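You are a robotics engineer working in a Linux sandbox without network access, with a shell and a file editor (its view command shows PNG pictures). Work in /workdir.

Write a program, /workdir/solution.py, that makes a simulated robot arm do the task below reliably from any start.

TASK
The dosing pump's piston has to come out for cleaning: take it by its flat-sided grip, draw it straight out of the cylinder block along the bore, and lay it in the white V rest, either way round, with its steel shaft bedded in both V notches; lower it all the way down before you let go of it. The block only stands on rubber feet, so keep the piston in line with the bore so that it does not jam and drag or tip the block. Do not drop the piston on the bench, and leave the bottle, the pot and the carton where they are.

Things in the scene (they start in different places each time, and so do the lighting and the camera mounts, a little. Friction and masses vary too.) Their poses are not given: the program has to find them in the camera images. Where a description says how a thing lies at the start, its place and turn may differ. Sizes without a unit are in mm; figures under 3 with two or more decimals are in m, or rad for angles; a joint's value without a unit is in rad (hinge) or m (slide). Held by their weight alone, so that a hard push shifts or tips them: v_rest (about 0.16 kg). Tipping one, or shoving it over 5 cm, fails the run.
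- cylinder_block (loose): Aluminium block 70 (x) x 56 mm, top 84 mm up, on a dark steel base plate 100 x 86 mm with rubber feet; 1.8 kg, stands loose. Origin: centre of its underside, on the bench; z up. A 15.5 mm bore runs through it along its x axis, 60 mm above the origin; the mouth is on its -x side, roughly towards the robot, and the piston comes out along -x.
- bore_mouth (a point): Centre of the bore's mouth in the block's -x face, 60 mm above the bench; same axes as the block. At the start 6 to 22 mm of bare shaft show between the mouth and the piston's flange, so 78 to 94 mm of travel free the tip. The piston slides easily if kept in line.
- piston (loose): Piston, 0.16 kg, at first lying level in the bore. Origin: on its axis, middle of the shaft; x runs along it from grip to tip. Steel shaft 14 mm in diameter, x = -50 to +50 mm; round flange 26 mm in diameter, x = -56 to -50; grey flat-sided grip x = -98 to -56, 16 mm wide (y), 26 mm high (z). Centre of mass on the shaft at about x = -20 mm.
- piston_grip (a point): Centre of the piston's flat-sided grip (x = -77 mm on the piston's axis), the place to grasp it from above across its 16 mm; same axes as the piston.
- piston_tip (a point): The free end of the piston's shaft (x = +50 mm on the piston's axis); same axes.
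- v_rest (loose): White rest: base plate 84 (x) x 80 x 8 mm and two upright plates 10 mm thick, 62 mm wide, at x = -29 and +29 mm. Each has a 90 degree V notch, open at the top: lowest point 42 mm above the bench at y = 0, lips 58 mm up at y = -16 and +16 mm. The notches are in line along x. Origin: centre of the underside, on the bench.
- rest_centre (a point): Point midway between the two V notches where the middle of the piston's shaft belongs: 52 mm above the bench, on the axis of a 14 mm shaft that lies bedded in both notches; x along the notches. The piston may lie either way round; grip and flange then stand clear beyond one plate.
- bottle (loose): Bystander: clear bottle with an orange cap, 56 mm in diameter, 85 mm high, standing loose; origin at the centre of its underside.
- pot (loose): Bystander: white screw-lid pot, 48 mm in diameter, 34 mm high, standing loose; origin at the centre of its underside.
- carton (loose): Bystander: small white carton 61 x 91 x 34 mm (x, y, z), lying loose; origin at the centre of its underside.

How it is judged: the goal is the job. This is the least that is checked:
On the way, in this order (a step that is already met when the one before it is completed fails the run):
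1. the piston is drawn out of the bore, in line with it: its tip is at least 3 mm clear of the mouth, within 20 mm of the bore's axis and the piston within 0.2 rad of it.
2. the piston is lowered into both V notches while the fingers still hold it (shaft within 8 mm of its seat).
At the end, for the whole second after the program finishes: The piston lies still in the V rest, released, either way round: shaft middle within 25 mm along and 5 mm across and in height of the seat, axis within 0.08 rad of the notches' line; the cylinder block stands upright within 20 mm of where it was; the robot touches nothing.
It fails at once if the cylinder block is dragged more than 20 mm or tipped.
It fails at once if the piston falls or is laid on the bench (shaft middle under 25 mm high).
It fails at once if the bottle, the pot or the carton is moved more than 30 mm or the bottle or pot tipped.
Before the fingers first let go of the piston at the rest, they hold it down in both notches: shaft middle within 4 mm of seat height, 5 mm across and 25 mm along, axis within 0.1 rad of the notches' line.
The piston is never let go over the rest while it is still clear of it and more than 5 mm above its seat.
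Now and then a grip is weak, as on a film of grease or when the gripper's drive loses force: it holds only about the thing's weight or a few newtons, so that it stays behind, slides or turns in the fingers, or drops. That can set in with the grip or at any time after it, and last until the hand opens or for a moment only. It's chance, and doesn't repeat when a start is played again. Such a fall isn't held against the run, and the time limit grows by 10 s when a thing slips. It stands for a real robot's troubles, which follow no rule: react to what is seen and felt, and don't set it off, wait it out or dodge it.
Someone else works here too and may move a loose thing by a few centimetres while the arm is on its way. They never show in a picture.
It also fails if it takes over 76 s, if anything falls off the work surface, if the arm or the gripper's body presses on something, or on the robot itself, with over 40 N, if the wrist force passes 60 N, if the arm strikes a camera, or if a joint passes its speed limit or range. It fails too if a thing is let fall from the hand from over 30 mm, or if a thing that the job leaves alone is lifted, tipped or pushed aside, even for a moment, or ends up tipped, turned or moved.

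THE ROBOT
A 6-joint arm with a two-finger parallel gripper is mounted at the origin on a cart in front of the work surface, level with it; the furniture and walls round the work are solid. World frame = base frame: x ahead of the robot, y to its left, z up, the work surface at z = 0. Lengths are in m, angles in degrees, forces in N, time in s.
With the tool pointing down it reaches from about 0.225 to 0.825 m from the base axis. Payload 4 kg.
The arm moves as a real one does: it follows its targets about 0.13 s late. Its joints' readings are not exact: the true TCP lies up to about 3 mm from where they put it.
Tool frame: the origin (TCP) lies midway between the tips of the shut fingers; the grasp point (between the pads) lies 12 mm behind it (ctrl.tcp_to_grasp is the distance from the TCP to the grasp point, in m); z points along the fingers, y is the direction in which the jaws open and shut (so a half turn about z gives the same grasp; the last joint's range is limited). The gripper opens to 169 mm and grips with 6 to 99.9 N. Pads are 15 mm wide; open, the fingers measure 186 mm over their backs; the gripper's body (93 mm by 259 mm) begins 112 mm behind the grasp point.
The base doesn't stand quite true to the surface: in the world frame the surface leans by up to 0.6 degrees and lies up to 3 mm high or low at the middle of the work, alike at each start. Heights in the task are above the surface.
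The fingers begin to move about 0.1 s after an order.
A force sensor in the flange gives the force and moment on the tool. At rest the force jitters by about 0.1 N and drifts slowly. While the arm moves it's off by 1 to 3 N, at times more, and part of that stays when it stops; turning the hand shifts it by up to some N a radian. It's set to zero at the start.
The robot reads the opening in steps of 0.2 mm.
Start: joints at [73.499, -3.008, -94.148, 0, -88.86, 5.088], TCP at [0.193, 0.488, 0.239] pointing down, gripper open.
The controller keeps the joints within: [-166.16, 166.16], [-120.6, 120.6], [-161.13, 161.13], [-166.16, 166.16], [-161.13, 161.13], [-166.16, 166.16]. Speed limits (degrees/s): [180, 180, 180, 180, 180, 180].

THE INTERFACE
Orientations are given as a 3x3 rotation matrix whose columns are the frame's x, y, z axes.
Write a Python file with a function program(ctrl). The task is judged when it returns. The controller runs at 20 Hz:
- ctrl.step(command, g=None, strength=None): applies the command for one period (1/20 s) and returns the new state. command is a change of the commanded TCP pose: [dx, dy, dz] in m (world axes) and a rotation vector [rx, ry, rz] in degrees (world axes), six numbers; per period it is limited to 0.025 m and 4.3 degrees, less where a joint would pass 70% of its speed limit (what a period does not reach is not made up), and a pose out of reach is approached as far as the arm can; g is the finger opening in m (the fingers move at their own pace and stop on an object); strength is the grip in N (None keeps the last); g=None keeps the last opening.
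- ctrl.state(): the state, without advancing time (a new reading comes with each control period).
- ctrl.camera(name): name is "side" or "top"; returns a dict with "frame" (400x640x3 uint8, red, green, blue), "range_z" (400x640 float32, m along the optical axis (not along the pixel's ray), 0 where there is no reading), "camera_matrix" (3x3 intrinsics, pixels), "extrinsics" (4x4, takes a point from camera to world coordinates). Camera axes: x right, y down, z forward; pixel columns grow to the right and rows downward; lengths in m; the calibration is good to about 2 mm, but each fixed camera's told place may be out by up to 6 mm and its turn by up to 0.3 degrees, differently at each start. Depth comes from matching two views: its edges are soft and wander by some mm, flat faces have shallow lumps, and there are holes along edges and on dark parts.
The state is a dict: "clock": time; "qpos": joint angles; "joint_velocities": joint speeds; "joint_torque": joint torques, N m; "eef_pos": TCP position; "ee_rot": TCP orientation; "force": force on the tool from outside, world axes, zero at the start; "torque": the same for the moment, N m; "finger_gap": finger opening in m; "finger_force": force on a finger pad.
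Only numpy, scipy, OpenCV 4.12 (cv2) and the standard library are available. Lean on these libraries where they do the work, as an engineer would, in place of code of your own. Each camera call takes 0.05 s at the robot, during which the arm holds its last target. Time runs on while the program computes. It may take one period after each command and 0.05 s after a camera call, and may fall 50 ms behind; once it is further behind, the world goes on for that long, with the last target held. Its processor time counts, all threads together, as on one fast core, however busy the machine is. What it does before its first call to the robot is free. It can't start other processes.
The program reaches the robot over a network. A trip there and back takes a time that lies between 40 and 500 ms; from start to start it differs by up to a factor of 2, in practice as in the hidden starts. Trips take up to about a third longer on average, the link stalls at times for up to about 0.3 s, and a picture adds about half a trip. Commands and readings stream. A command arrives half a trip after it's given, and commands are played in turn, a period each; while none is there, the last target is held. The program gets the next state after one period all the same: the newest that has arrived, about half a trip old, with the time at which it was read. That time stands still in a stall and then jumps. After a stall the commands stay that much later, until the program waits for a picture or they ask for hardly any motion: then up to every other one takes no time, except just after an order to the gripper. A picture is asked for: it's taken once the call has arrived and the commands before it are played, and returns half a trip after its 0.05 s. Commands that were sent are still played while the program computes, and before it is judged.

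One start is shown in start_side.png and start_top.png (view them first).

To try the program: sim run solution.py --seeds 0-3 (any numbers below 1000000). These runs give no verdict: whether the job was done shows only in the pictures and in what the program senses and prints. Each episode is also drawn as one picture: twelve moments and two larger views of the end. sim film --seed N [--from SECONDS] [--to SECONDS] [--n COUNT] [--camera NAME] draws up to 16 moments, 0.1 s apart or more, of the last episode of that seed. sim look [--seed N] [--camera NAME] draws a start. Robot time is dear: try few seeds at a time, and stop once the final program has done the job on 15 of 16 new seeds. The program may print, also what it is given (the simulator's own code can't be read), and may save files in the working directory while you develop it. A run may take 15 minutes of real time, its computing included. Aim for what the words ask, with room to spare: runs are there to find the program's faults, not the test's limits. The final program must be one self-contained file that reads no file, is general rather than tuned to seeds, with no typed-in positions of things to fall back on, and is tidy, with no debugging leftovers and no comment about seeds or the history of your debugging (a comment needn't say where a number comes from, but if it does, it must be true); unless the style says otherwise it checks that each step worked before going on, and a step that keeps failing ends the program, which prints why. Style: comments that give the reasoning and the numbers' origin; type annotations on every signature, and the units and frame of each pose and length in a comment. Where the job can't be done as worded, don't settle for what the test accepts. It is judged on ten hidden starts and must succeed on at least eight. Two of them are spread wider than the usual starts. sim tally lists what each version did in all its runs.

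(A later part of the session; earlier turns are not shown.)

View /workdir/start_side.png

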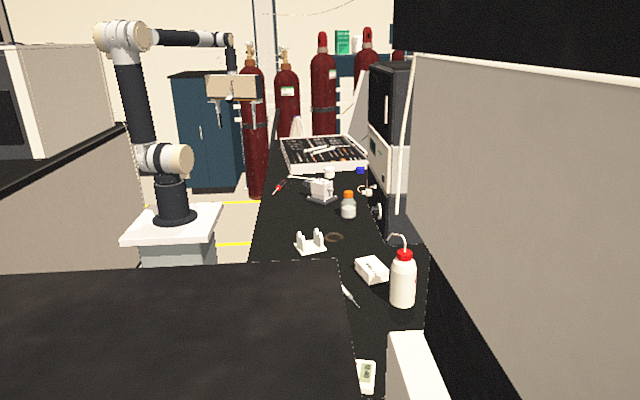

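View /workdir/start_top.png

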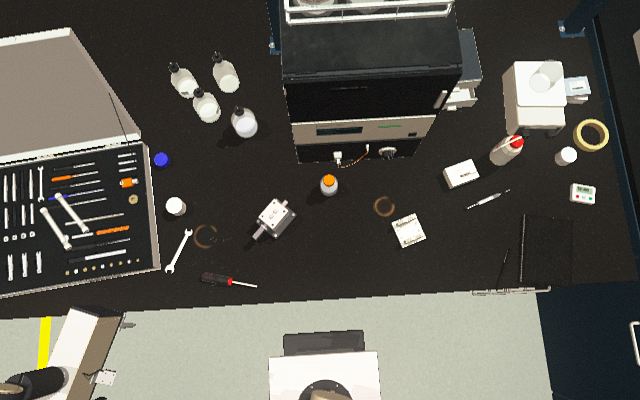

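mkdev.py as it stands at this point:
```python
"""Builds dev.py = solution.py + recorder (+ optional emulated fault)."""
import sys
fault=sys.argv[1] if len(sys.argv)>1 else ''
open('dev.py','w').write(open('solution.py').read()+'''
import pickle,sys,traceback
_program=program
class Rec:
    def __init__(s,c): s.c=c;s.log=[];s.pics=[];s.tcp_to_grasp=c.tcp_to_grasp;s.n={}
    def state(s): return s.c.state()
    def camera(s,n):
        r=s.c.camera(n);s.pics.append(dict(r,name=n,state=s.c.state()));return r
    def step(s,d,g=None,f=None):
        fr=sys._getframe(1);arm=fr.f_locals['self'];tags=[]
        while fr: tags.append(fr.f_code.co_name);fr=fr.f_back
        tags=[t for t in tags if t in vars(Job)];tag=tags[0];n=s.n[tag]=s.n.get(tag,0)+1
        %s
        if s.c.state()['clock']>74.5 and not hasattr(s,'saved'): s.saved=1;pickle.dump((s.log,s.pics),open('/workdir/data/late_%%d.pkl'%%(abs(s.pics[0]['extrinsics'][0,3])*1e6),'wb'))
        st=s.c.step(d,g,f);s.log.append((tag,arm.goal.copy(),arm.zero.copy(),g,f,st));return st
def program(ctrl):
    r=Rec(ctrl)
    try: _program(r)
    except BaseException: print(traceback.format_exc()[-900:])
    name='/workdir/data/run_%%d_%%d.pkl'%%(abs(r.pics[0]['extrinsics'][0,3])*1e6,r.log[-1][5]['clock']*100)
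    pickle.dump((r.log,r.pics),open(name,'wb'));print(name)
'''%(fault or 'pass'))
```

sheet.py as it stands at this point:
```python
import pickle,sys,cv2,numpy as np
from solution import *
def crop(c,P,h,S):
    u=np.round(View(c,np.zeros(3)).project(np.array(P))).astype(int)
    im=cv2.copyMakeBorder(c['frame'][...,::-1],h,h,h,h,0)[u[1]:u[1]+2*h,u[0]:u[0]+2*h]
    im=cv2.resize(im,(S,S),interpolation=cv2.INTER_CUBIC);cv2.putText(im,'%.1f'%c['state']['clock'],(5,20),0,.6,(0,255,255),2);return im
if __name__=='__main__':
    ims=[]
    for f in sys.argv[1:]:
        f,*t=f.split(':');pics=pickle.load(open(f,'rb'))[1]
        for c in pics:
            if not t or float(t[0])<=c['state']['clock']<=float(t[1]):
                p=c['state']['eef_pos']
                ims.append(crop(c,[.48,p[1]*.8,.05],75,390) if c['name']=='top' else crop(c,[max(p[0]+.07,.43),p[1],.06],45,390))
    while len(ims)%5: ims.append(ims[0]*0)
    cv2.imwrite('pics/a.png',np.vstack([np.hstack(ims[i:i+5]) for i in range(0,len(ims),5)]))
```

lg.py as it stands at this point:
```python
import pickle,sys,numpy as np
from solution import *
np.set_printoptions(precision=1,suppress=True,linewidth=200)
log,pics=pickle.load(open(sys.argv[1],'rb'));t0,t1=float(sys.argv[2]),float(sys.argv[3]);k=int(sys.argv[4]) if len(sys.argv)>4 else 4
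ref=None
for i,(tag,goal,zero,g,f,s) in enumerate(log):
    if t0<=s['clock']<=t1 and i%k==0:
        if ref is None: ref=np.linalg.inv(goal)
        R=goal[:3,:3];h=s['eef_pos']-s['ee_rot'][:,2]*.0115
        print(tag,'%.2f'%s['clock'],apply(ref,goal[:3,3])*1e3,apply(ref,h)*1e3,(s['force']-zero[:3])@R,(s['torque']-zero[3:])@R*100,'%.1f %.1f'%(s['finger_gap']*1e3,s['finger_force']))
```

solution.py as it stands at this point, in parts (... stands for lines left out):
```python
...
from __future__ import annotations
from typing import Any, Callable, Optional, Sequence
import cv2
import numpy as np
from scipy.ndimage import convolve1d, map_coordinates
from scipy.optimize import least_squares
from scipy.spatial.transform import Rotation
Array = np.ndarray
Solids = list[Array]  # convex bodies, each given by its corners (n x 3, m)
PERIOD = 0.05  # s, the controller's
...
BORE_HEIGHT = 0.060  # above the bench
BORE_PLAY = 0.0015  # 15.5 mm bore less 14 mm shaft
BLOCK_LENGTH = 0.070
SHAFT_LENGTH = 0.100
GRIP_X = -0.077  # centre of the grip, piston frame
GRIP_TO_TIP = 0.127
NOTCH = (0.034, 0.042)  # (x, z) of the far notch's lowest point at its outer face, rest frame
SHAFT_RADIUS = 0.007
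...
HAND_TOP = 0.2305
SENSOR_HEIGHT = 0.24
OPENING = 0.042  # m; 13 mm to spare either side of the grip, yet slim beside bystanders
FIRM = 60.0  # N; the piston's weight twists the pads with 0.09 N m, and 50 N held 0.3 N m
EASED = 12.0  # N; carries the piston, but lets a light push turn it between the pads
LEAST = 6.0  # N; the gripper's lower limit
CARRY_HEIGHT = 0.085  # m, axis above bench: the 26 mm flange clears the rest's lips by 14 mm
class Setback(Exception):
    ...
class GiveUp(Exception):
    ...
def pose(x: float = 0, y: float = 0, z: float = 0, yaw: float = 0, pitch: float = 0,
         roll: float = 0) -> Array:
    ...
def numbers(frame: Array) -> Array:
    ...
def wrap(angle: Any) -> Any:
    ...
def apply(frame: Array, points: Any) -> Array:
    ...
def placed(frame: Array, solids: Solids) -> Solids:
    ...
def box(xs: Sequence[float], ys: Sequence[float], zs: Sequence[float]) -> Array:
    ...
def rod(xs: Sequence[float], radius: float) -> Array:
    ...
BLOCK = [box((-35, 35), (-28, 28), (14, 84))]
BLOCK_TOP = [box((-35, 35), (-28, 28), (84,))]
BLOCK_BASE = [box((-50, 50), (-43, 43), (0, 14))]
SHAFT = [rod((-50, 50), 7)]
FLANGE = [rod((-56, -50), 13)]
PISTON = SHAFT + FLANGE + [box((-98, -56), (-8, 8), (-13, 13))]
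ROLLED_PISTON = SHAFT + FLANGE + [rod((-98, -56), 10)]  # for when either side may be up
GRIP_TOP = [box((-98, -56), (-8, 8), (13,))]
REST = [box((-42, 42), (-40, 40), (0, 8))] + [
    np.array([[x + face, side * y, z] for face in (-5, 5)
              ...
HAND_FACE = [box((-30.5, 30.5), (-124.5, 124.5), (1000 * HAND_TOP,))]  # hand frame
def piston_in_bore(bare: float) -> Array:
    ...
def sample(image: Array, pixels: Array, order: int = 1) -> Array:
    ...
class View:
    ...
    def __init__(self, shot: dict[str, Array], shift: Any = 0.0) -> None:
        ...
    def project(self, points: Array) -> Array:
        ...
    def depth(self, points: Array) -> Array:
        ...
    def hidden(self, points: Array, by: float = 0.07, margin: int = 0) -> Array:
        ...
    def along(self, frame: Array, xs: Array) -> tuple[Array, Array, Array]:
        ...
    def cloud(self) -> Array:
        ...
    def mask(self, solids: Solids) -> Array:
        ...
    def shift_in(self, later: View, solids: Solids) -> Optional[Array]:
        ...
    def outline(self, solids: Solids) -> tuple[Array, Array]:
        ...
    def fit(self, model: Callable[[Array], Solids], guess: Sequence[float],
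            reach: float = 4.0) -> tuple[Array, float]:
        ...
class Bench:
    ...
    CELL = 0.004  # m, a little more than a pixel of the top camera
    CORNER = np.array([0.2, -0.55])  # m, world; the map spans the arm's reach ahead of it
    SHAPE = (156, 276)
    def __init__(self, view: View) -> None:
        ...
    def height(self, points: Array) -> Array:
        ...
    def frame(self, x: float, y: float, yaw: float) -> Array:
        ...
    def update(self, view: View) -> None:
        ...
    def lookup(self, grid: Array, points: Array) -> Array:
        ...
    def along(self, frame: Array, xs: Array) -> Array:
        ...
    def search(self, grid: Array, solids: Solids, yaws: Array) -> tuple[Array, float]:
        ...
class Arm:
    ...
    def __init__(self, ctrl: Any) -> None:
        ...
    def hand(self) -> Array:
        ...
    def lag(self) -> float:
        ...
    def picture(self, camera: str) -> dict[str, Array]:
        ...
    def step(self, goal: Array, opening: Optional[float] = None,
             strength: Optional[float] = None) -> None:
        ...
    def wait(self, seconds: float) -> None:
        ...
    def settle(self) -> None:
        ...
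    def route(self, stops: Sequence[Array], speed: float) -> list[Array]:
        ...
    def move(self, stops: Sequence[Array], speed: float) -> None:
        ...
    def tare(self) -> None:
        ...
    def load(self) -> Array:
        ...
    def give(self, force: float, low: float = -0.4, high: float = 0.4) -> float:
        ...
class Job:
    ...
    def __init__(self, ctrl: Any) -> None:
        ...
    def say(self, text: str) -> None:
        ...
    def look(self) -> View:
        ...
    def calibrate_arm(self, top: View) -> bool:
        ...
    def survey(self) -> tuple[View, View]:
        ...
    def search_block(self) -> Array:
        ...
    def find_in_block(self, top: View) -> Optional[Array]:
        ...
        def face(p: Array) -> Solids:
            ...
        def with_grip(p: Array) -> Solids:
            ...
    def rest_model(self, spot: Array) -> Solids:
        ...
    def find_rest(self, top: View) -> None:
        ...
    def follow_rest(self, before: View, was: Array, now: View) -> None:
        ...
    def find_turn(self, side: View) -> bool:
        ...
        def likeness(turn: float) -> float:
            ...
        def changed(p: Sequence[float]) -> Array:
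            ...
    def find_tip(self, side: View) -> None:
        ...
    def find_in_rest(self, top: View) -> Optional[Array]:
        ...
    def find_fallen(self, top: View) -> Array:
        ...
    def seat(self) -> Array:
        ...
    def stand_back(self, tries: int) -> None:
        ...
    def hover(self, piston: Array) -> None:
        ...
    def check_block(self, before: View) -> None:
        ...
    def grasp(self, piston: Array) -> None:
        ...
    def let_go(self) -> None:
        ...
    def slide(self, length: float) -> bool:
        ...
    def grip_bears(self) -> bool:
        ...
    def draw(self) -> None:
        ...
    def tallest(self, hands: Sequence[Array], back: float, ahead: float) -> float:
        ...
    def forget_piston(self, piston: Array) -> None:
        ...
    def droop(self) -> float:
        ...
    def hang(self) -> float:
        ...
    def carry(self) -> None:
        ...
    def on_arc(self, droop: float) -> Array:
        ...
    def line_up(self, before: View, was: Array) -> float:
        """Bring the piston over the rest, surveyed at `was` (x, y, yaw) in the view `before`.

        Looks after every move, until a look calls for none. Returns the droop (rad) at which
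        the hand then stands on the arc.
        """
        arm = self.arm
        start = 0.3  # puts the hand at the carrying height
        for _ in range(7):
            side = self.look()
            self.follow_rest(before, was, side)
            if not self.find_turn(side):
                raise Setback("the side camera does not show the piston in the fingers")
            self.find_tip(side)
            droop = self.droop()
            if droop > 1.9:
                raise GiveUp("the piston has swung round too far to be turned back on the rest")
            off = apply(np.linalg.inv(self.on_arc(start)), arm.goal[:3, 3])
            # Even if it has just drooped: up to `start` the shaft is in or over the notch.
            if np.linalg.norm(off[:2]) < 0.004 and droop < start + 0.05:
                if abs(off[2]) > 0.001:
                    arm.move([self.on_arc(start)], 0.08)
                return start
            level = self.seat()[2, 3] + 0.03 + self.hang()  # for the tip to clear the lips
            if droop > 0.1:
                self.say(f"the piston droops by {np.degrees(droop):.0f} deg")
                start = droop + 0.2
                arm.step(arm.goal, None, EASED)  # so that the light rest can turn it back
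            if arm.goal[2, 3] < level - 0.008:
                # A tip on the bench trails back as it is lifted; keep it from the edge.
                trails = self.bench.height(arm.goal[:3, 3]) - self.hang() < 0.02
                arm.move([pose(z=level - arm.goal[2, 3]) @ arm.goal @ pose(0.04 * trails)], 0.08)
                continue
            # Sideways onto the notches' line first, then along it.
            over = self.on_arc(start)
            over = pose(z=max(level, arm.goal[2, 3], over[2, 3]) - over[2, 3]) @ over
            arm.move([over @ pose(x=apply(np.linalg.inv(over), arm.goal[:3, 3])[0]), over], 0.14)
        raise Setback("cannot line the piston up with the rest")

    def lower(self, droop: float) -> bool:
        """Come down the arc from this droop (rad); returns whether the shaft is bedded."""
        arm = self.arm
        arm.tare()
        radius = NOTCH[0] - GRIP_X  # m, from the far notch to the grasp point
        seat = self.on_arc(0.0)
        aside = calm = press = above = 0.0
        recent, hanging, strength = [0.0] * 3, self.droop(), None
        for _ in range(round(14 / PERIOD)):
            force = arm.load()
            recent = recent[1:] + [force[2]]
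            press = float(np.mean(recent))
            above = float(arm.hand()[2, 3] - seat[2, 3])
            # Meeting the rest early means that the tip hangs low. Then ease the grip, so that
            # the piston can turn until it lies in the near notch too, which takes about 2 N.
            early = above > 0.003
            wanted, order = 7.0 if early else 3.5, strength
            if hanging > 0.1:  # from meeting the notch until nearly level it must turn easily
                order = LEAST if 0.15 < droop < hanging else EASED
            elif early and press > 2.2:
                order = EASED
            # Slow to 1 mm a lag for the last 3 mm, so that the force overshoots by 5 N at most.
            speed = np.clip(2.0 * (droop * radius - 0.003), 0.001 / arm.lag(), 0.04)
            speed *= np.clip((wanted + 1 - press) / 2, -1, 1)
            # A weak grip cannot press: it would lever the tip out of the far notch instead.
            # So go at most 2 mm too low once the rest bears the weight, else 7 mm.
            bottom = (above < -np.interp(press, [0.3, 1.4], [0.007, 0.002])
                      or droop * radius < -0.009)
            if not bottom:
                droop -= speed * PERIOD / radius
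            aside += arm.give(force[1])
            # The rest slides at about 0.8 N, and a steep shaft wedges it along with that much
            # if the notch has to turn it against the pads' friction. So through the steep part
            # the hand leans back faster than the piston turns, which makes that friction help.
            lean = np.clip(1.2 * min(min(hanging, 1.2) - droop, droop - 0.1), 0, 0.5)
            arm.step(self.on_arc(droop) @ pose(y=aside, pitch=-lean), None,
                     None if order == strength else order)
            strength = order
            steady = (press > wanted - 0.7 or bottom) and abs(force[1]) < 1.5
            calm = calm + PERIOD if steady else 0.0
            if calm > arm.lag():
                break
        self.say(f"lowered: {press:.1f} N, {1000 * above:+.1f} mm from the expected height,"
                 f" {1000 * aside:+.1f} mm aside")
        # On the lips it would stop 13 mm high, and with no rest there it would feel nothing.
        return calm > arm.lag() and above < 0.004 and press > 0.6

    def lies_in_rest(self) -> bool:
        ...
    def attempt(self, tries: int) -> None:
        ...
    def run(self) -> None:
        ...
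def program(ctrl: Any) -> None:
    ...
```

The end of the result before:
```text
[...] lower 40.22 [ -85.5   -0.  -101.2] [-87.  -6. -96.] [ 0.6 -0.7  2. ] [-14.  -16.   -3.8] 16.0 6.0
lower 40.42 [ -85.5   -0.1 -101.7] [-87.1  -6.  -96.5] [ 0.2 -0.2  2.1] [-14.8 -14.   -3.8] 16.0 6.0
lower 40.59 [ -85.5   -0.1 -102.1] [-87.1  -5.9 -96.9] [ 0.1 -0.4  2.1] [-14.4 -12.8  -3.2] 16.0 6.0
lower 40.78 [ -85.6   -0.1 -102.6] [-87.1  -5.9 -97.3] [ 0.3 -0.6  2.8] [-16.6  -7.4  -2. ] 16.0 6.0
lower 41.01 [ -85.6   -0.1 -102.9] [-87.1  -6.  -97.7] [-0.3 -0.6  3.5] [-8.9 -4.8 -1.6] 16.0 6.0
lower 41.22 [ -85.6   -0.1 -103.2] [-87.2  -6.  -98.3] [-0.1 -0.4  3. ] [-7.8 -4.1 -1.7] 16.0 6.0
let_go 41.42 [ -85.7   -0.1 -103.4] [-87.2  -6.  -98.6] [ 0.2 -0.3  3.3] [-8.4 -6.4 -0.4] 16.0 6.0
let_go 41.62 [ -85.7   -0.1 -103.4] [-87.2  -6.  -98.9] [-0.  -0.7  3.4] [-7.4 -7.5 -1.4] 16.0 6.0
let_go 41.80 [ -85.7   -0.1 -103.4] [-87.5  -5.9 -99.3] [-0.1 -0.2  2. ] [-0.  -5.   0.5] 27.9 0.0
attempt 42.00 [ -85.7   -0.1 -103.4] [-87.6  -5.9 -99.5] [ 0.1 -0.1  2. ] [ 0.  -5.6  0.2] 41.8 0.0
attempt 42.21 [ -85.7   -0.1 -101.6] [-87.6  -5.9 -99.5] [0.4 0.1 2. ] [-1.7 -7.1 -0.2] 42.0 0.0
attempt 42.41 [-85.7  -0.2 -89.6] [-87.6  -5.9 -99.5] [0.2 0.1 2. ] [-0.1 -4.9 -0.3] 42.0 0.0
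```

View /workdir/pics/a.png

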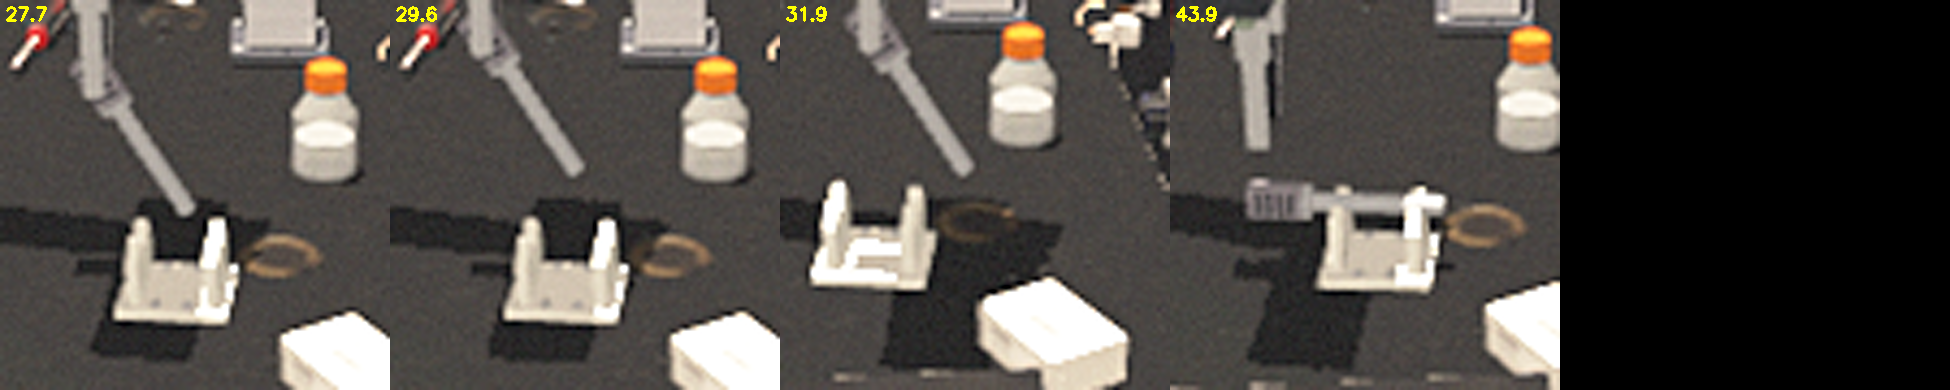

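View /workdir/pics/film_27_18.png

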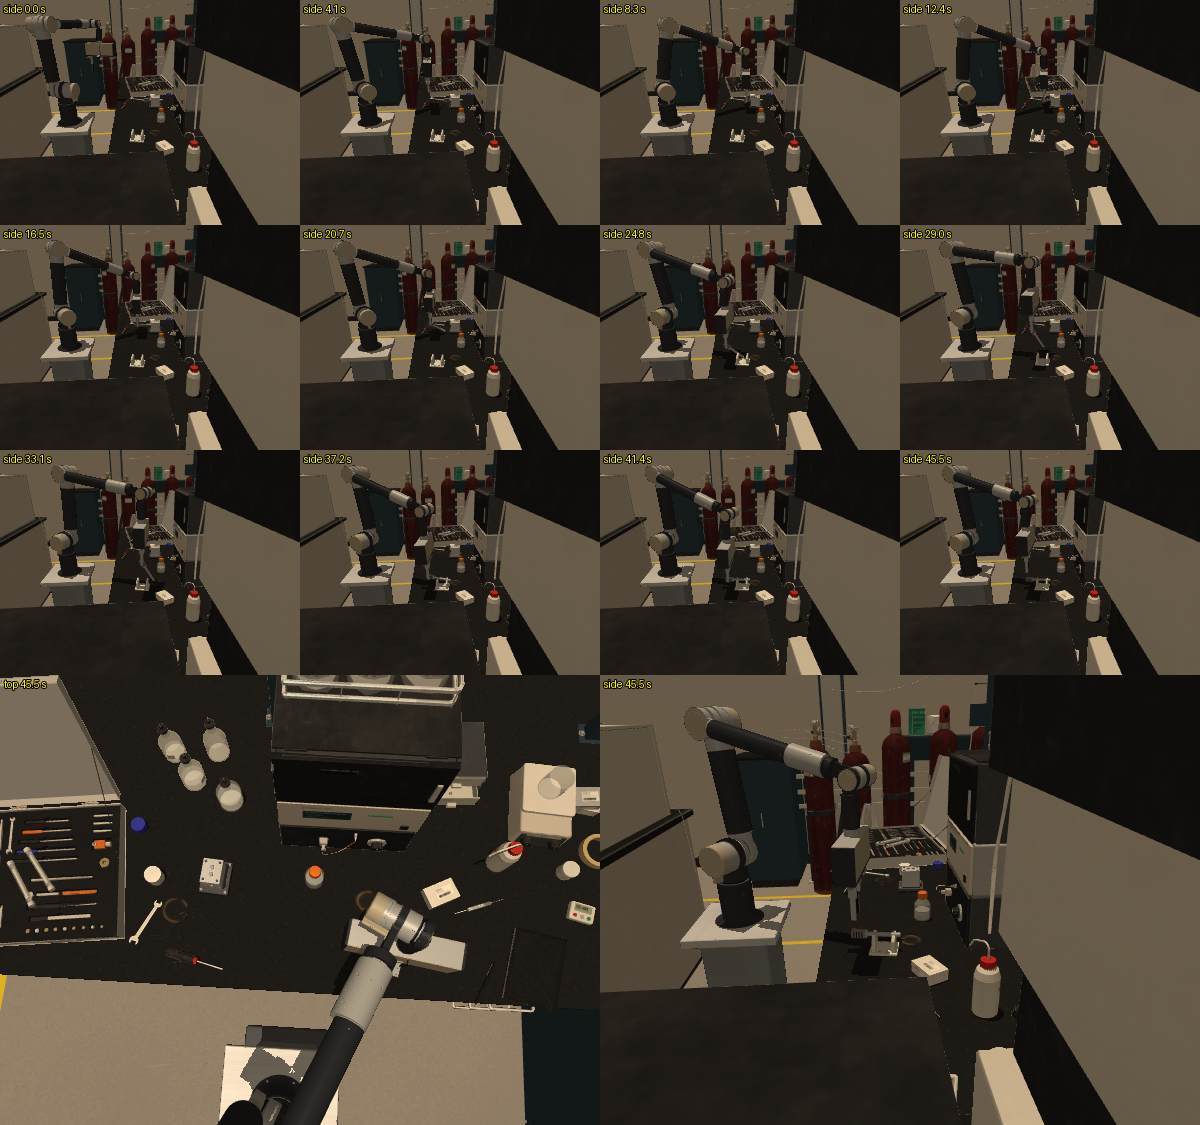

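```bash
cd /workdir && python3 mkdev.py "g,f=((0.0166,6.) if 40<=n<42 else (0.0,6.) if n==42 else (0.0,60.) if n==52 else (g,f)) if tag=='carry' else (g,f)"; sim run dev.py --seeds 12
```

```text
seed 12: ran (50.87 s, 1.12 s of it while the program computed)
  peaks (forces smoothed over 0.04 s; joint_speed as a share of its limit): {'wrist_N': 5.6, 'joint_speed': 0.25}
  printed:
      3.6 s  hand seen [0.3 3.2 1.7] mm off (match 0.61)
      3.6 s  rest at [ 578. -222.] mm, -28.6 deg (match 1.00)
      3.6 s  block at [589. 310.] mm, -2.9 deg, 17 mm of shaft showing (match 0.92)
     10.1 s  gripped: gap 15.6 mm, 60 N, +0.3 mm aside
     17.9 s  the piston is out, 0 deg from level
     20.4 s  the piston has slipped out of the fingers
     24.9 s  hand seen [ 4.9 -0.4 -0.1] mm off (match 0.58)
     24.9 s  rest at [ 578. -223.] mm, -28.6 deg (match 1.00)
     24.9 s  piston on the bench at [485. 153.] mm, -6 deg (match 0.87)
     31.9 s  gripped: gap 26.3 mm, 60 N, +0.0 mm aside
     37.0 s  hand seen [-6.1  1.  -0.9] mm off (match 0.42)
     40.0 s  the piston has slid 5 mm in the fingers
     46.7 s  lowered: 5.3 N, -1.5 mm from the expected height, -0.0 mm aside
     49.3 s  done: the piston lies in the rest
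    /workdir/data/run_301165_4889.pkl
seed 12 drawn, picture: /workdir/pics/film_28_12.png
1 run
```

```bash
cd /workdir && python3 sheet.py data/run_301165_4889.pkl:24:52; cp pics/a.png pics/b.png; python3 mkdev.py "g,f=((0.0166,6.) if n==40 else (0.0,6.) if n==41 else (g,f)) if tag=='carry' else (g,f)"; sim run dev.py --seeds 12
```

View /workdir/pics/b.png

```text
seed 12: ran (43.63 s, 0.72 s of it while the program computed)
  peaks (forces smoothed over 0.04 s; joint_speed as a share of its limit): {'wrist_N': 5.56, 'joint_speed': 0.2}
  printed:
      3.6 s  hand seen [0.3 3.2 1.7] mm off (match 0.61)
      3.6 s  rest at [ 578. -222.] mm, -28.6 deg (match 1.00)
      3.6 s  block at [589. 310.] mm, -2.9 deg, 17 mm of shaft showing (match 0.92)
     10.2 s  gripped: gap 15.6 mm, 60 N, +0.2 mm aside
     18.0 s  the piston is out, 0 deg from level
     23.5 s  hand seen [-1.1  0.8 -1.6] mm off (match 0.53)
     24.3 s  the piston has slid 5 mm in the fingers
     24.3 s  the piston droops by 26 deg
     26.8 s  the piston droops by 49 deg
     28.8 s  the piston has slid 6 mm in the fingers
     28.8 s  the piston droops by 49 deg
     39.5 s  lowered: 3.4 N, -0.5 mm from the expected height, -0.1 mm aside
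     42.1 s  done: the piston lies in the rest
    /workdir/data/run_301165_4160.pkl
seed 12 drawn, picture: /workdir/pics/film_29_12.png
1 run
```

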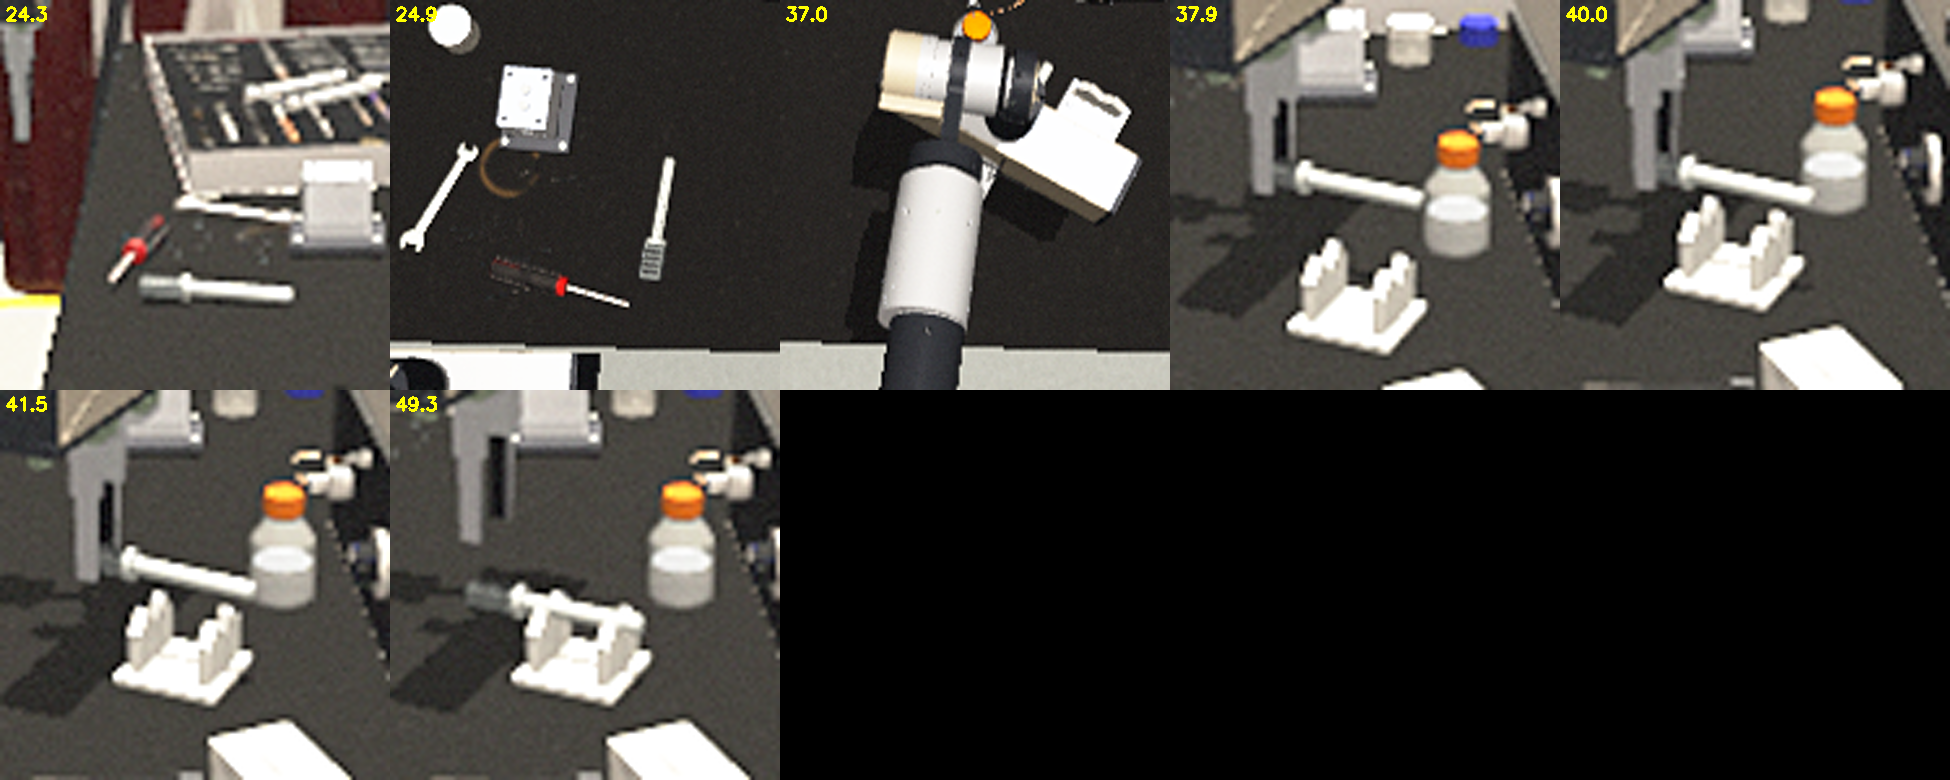

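```bash
cd /workdir && python3 sheet.py data/run_301165_4160.pkl:24:52
```

View /workdir/pics/a.png

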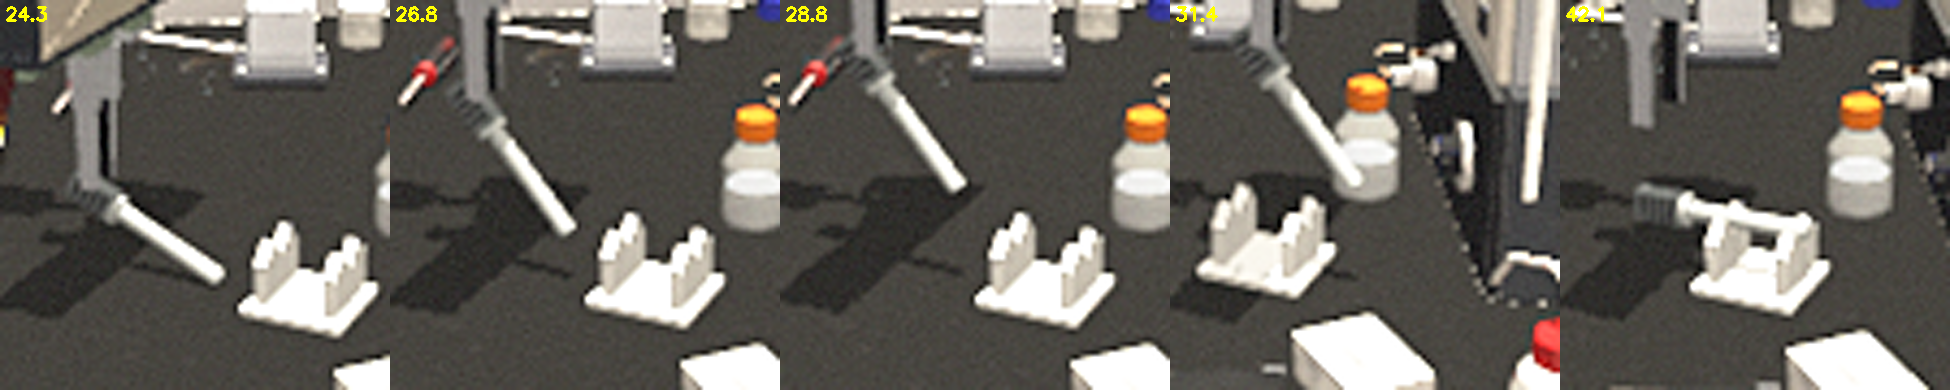

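```bash
cd /workdir && python3 lg.py data/run_301165_4160.pkl 19.5 28 6
```

```text
carry 19.67 [-0.  0.  0.] [-4.2 51.1 -0.6] [-0.   1.  -1.3] [ 3.8 11.5  0.1] 15.6 60.0
carry 19.98 [  6.4 -53.6   0. ] [-0.3 -1.3 -1.4] [ 0.4  0.7 -1.6] [-3.1  7.4  1.8] 15.6 60.0
carry 20.28 [  12.8 -107.2    0. ] [  5.7 -55.1  -1.4] [-0.1  0.3 -0.3] [-6.2  3.4  2.4] 16.2 0.0
carry 20.57 [  19.3 -160.9    0. ] [  12.6 -105.2   -1.2] [-0.   1.2 -0.9] [0.6 1.7 3.2] 15.6 6.0
carry 20.87 [  25.7 -214.5    0. ] [  19.2 -156.9   -1.1] [-0.2  1.1 -0.9] [1.8 0.7 3.9] 15.6 6.0
carry 21.18 [  32.1 -268.1    0. ] [  26.  -213.5   -1.1] [-0.3  0.7 -0.6] [-0.8 -0.4  3.4] 15.6 6.0
carry 21.48 [  38.5 -321.7    0. ] [  31.6 -261.5   -1.1] [ 0.9  1.6 -0.6] [ 4.4 -1.2  4.1] 15.6 6.0
carry 21.77 [  49.5 -367.5    0. ] [  34.7 -315.1   -2.7] [-0.5  0.5 -0.7] [ 0.2 -0.5  6.3] 15.6 6.0
carry 22.07 [  63.6 -377.9    0. ] [  43.  -363.8   -2.5] [ 0.5  0.3 -0.9] [-7.4 -0.1  5.3] 15.6 6.0
attempt 22.37 [  64.4 -377.8    0. ] [  61.5 -381.1   -1.8] [ 1.   0.7 -0.8] [ -4.8 -10.1   4.5] 15.6 6.0
attempt 22.62 [  64.4 -377.8    0. ] [  64.2 -381.4   -1.8] [ 0.2  0.1 -1.1] [-4.3  3.3  1.1] 15.6 6.0
attempt 22.93 [  64.4 -377.8    0. ] [  64.3 -381.4   -1.7] [ 0.5  0.  -1. ] [-3.8  2.3  1.7] 15.6 6.0
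look 23.72 [  63.1 -377.2   -1.6] [  64.4 -381.1   -1.7] [-0.   0.1 -1.2] [-6.6  1.7  0.6] 15.6 6.0
line_up 24.48 [  63.1 -377.2   -1.6] [  64.4 -381.1   -1.7] [ 0.1  0.1 -1. ] [-9.   5.6  0.3] 15.6 6.0
line_up 24.77 [  64.9 -378.     2.1] [  64.4 -381.1   -1.7] [ 0.2  0.1 -1. ] [-8.5  4.9  2.8] 15.2 12.0
line_up 25.04 [  73.5 -381.5   19.7] [  66.5 -381.2    0.7] [ 0.5  0.3 -1.8] [-7.8  0.1  0.2] 15.2 12.0
line_up 25.36 [  83.9 -385.7   40.9] [  73.7 -384.3   16.4] [ 0.8  0.4 -2. ] [-7.1  0.9  3.5] 15.2 12.0
line_up 25.67 [  94.1 -389.9   61.7] [  83.7 -388.8   37.3] [-0.7  0.9 -1.7] [-4.5  5.8  3.2] 14.9 12.0
line_up 25.98 [  99.7 -392.2   73.3] [  94.1 -393.1   58.4] [ 0.3  0.2 -1.7] [-5.6  2.1  3. ] 14.9 12.0
look 26.27 [ 100.1 -392.4   74. ] [ 100.7 -395.7   71.8] [ 0.5  0.4 -1.4] [-4.2  4.   2. ] 14.9 12.0
line_up 26.98 [ 100.1 -392.4   74. ] [ 101.4 -396.1   73.8] [ 0.3  0.4 -1.9] [-4.5  3.1  1.9] 14.9 12.0
line_up 27.27 [ 100.1 -392.4   78.1] [ 101.4 -396.1   73.8] [ 0.3  0.9 -2.1] [-4.   4.   2.8] 14.9 12.0
line_up 27.57 [ 100.  -392.4   97.6] [ 101.6 -396.1   75.6] [ 0.2  0.6 -2.3] [-5.7  3.9  1.5] 14.9 12.0
line_up 27.88 [ 100.  -392.5  110.9] [ 101.6 -396.2   93. ] [ 0.1 -0.3 -1.9] [-4.6  4.6  2.3] 14.9 12.0
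```

```bash
cd /workdir && python3 - <<'E'
s=open('solution.py').read()
def rep(a,b):
    global s
    assert s.count(a)==1,a
    s=s.replace(a,b)
rep("""                arm.step(arm.goal, None, EASED)  # so that the light rest can turn it back
""","")
rep("""        recent, hanging, strength = [0.0] * 3, self.droop(), None
""","""        recent, strength = [0.0] * 3, None
        # Where on the arc (rad) the notch meets a drooping piston, if the look was 3 degrees out.
        meets = self.droop() + 0.05 if self.droop() > 0.1 else -np.inf
""")
rep("""            if hanging > 0.1:  # from meeting the notch until nearly level it must turn easily
                order = LEAST if 0.15 < droop < hanging else EASED
""","""            if droop < meets:  # it has to turn very easily until it is nearly level
                order = LEAST if droop > 0.15 else EASED
""")
rep("min(min(hanging, 1.2) - droop","min(min(meets, 1.2) - droop")
open('solution.py','w').write(s)
E
sed -n '/def lower/,/def lies_in_rest/p' solution.py; awk 'length>100' solution.py
python3 mkdev.py "g,f=((0.0166,6.) if n==40 else (0.0,6.) if n==41 else (0.0,60.) if n==50 else (g,f)) if tag=='carry' else (g,f)"; sim run dev.py --seeds 12
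```

```text
    def lower(self, droop: float) -> bool:
        """Come down the arc from this droop (rad); returns whether the shaft is bedded."""
        arm = self.arm
        arm.tare()
        radius = NOTCH[0] - GRIP_X  # m, from the far notch to the grasp point
        seat = self.on_arc(0.0)
        aside = calm = press = above = 0.0
        recent, strength = [0.0] * 3, None
        # Where on the arc (rad) the notch meets a drooping piston, if the look was 3 degrees out.
        meets = self.droop() + 0.05 if self.droop() > 0.1 else -np.inf
        for _ in range(round(14 / PERIOD)):
            force = arm.load()
            recent = recent[1:] + [force[2]]
            press = float(np.mean(recent))
            above = float(arm.hand()[2, 3] - seat[2, 3])
            # Meeting the rest early means that the tip hangs low. Then ease the grip, so that
            # the piston can turn until it lies in the near notch too, which takes about 2 N.
            early = above > 0.003
            wanted, order = 7.0 if early else 3.5, strength
            if droop < meets:  # it has to turn very easily until it is nearly level
                order = LEAST if droop > 0.15 else EASED
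            elif early and press > 2.2:
                order = EASED
            # Slow to 1 mm a lag for the last 3 mm, so that the force overshoots by 5 N at most.
            speed = np.clip(2.0 * (droop * radius - 0.003), 0.001 / arm.lag(), 0.04)
            speed *= np.clip((wanted + 1 - press) / 2, -1, 1)
            # A weak grip cannot press: it would lever the tip out of the far notch instead.
            # So go at most 2 mm too low once the rest bears the weight, else 7 mm.
            bottom = (above < -np.interp(press, [0.3, 1.4], [0.007, 0.002])
                      or droop * radius < -0.009)
            if not bottom:
                droop -= speed * PERIOD / radius
            aside += arm.give(force[1])
            # The rest slides at about 0.8 N, and a steep shaft wedges it along with that much
            # if the notch has to turn it against the pads' friction. So through the steep part
            # the hand leans back faster than the piston turns, which makes that friction help.
            lean = np.clip(1.2 * min(min(meets, 1.2) - droop, droop - 0.1), 0, 0.5)
            arm.step(self.on_arc(droop) @ pose(y=aside, pitch=-lean), None,
                     None if order == strength else order)
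            strength = order
            steady = (press > wanted - 0.7 or bottom) and abs(force[1]) < 1.5
            calm = calm + PERIOD if steady else 0.0
            if calm > arm.lag():
                break
        self.say(f"lowered: {press:.1f} N, {1000 * above:+.1f} mm from the expected height,"
                 f" {1000 * aside:+.1f} mm aside")
        # On the lips it would stop 13 mm high, and with no rest there it would feel nothing.
        return calm > arm.lag() and above < 0.004 and press > 0.6

    def lies_in_rest(self) -> bool:
seed 12: ran (40.08 s, 0.6 s of it while the program computed)
  peaks (forces smoothed over 0.04 s; joint_speed as a share of its limit): {'wrist_N': 5.57, 'joint_speed': 0.22}
  printed:
      3.6 s  hand seen [0.3 3.2 1.8] mm off (match 0.61)
      3.6 s  rest at [ 578. -222.] mm, -28.6 deg (match 1.00)
      3.6 s  block at [589. 310.] mm, -2.9 deg, 17 mm of shaft showing (match 0.92)
     10.1 s  gripped: gap 15.6 mm, 60 N, +0.3 mm aside
     17.9 s  the piston is out, 0 deg from level
     23.4 s  hand seen [-1.1  0.8 -1.5] mm off (match 0.54)
     24.2 s  the piston has slid 5 mm in the fingers
     24.2 s  the piston droops by 29 deg
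     26.8 s  the piston droops by 29 deg
     35.9 s  lowered: 4.1 N, -0.1 mm from the expected height, +0.0 mm aside
     38.5 s  done: the piston lies in the rest
    /workdir/data/run_301165_3811.pkl
seed 12 drawn, picture: /workdir/pics/film_30_12.png
1 run
```

```bash
cd /workdir && python3 sheet.py data/run_301165_3811.pkl:24:52; sim run solution.py --seeds 100-103
```

View /workdir/pics/a.png

```text
seed 100: ran (38.81 s, 0.57 s of it while the program computed)
  peaks (forces smoothed over 0.04 s; joint_speed as a share of its limit): {'wrist_N': 6.01, 'joint_speed': 0.28}
  printed:
      4.2 s  hand seen [-1.3 -7.3 -0.5] mm off (match 0.56)
      4.2 s  rest at [ 489. -247.] mm, 27.6 deg (match 1.00)
      4.2 s  block at [661.  78.] mm, -27.3 deg, 6 mm of shaft showing (match 0.93)
     11.3 s  gripped: gap 15.8 mm, 60 N, +1.2 mm aside
     19.6 s  the piston is out, 0 deg from level
     25.0 s  hand seen [0. 1. 1.] mm off (match 0.44)
     25.8 s  the piston droops by 8 deg
     27.4 s  the piston droops by 8 deg
     34.6 s  lowered: 5.4 N, +2.2 mm from the expected height, -0.1 mm aside
     37.4 s  done: the piston lies in the rest
seed 101: ran (39.97 s, 0.54 s of it while the program computed)
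  peaks (forces smoothed over 0.04 s; joint_speed as a share of its limit): {'wrist_N': 6.03, 'joint_speed': 0.23}
  printed:
      4.5 s  hand seen [ 0.5  0.8 -2.8] mm off (match 0.56)
      4.5 s  rest at [635. -93.] mm, 17.4 deg (match 1.00)
      4.5 s  block at [668. 130.] mm, 6.2 deg, 18 mm of shaft showing (match 0.89)
     12.1 s  gripped: gap 15.6 mm, 60 N, +0.3 mm aside
     20.5 s  the piston is out, 0 deg from level
     24.7 s  hand seen [ 0.5 -0.1  0.6] mm off (match 0.56)
     35.6 s  lowered: 7.7 N, -0.1 mm from the expected height, -0.1 mm aside
     38.5 s  done: the piston lies in the rest
seed 102: ran (33.53 s, 0.7 s of it while the program computed)
  peaks (forces smoothed over 0.04 s; joint_speed as a share of its limit): {'wrist_N': 5.6, 'joint_speed': 0.21}; upsets: ['v_rest was moved 26 mm at 20.6 s']
  printed:
      3.6 s  hand seen [5.5 3.2 3.2] mm off (match 0.58)
      3.6 s  rest at [ 507. -223.] mm, -22.3 deg (match 1.00)
      3.6 s  block at [553. 132.] mm, 1.0 deg, 10 mm of shaft showing (match 0.94)
     10.3 s  gripped: gap 15.8 mm, 60 N, -0.1 mm aside
     18.1 s  the piston is out, 0 deg from level
     22.3 s  hand seen [ 0.5  0.4 -0. ] mm off (match 0.38)
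     23.0 s  the rest has been moved to [ 483. -214.] mm, -22.4 deg (match 0.91)
     29.7 s  lowered: 5.4 N, +0.6 mm from the expected height, -0.2 mm aside
     32.1 s  done: the piston lies in the rest
seed 103: ran (37.49 s, 0.6 s of it while the program computed)
  peaks (forces smoothed over 0.04 s; joint_speed as a share of its limit): {'wrist_N': 6.53, 'joint_speed': 0.29}; upsets: ['v_rest was moved 18 mm at 22.2 s']
  printed:
      4.1 s  hand seen [ 0.6  9.7 -2.5] mm off (match 0.55)
      4.1 s  rest at [ 509. -181.] mm, -1.5 deg (match 1.00)
      4.1 s  block at [542. 156.] mm, 18.0 deg, 8 mm of shaft showing (match 0.90)
     11.8 s  gripped: gap 15.8 mm, 59 N, -1.1 mm aside
     20.2 s  the piston is out, 0 deg from level
     24.0 s  hand seen [-0.   0.8 -2.2] mm off (match 0.50)
     24.8 s  the rest has been moved to [ 509. -198.] mm, -1.2 deg (match 0.83)
     33.4 s  lowered: 7.8 N, -1.0 mm from the expected height, -0.1 mm aside
     36.0 s  done: the piston lies in the rest
seed 100 drawn, picture: /workdir/pics/film_34_100.png
seed 101 drawn, picture: /workdir/pics/film_34_101.png
seed 102 drawn, picture: /workdir/pics/film_34_102.png
seed 103 drawn, picture: /workdir/pics/film_34_103.png
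4 run
```

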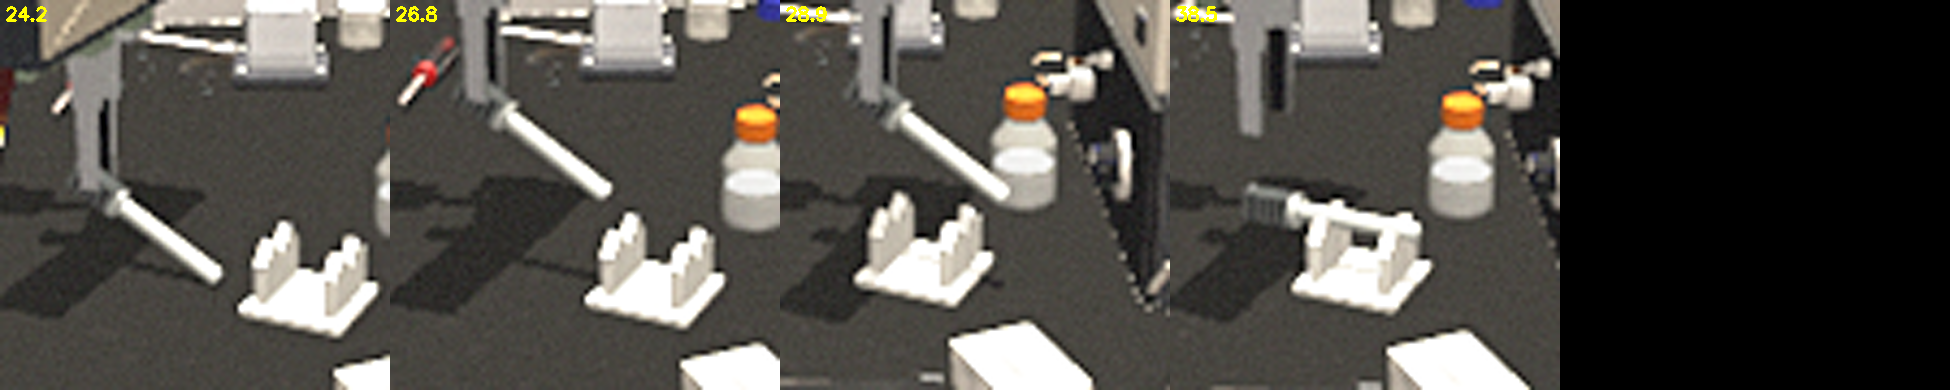

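View /workdir/pics/film_34_100.png

```bash
cd /workdir && cat > ends.py <<'E'
import sys,cv2,numpy as np
ims=[]
for f in sys.argv[1:]:
    im=cv2.imread(f)[675:,600:]
    c=cv2.resize(im[190:320,215:365],(480,416),interpolation=cv2.INTER_CUBIC)
    c=cv2.convertScaleAbs(c,alpha=1.3)
    cv2.putText(c,f.split('_')[-1][:-4],(5,22),0,.7,(0,255,255),2);ims.append(c)
while len(ims)%4: ims.append(ims[0]*0)
cv2.imwrite('pics/e.png',np.vstack([np.hstack(ims[i:i+4]) for i in range(0,len(ims),4)]))
E
python3 ends.py pics/film_34_10[0-3].png
```

View /workdir/pics/e.png

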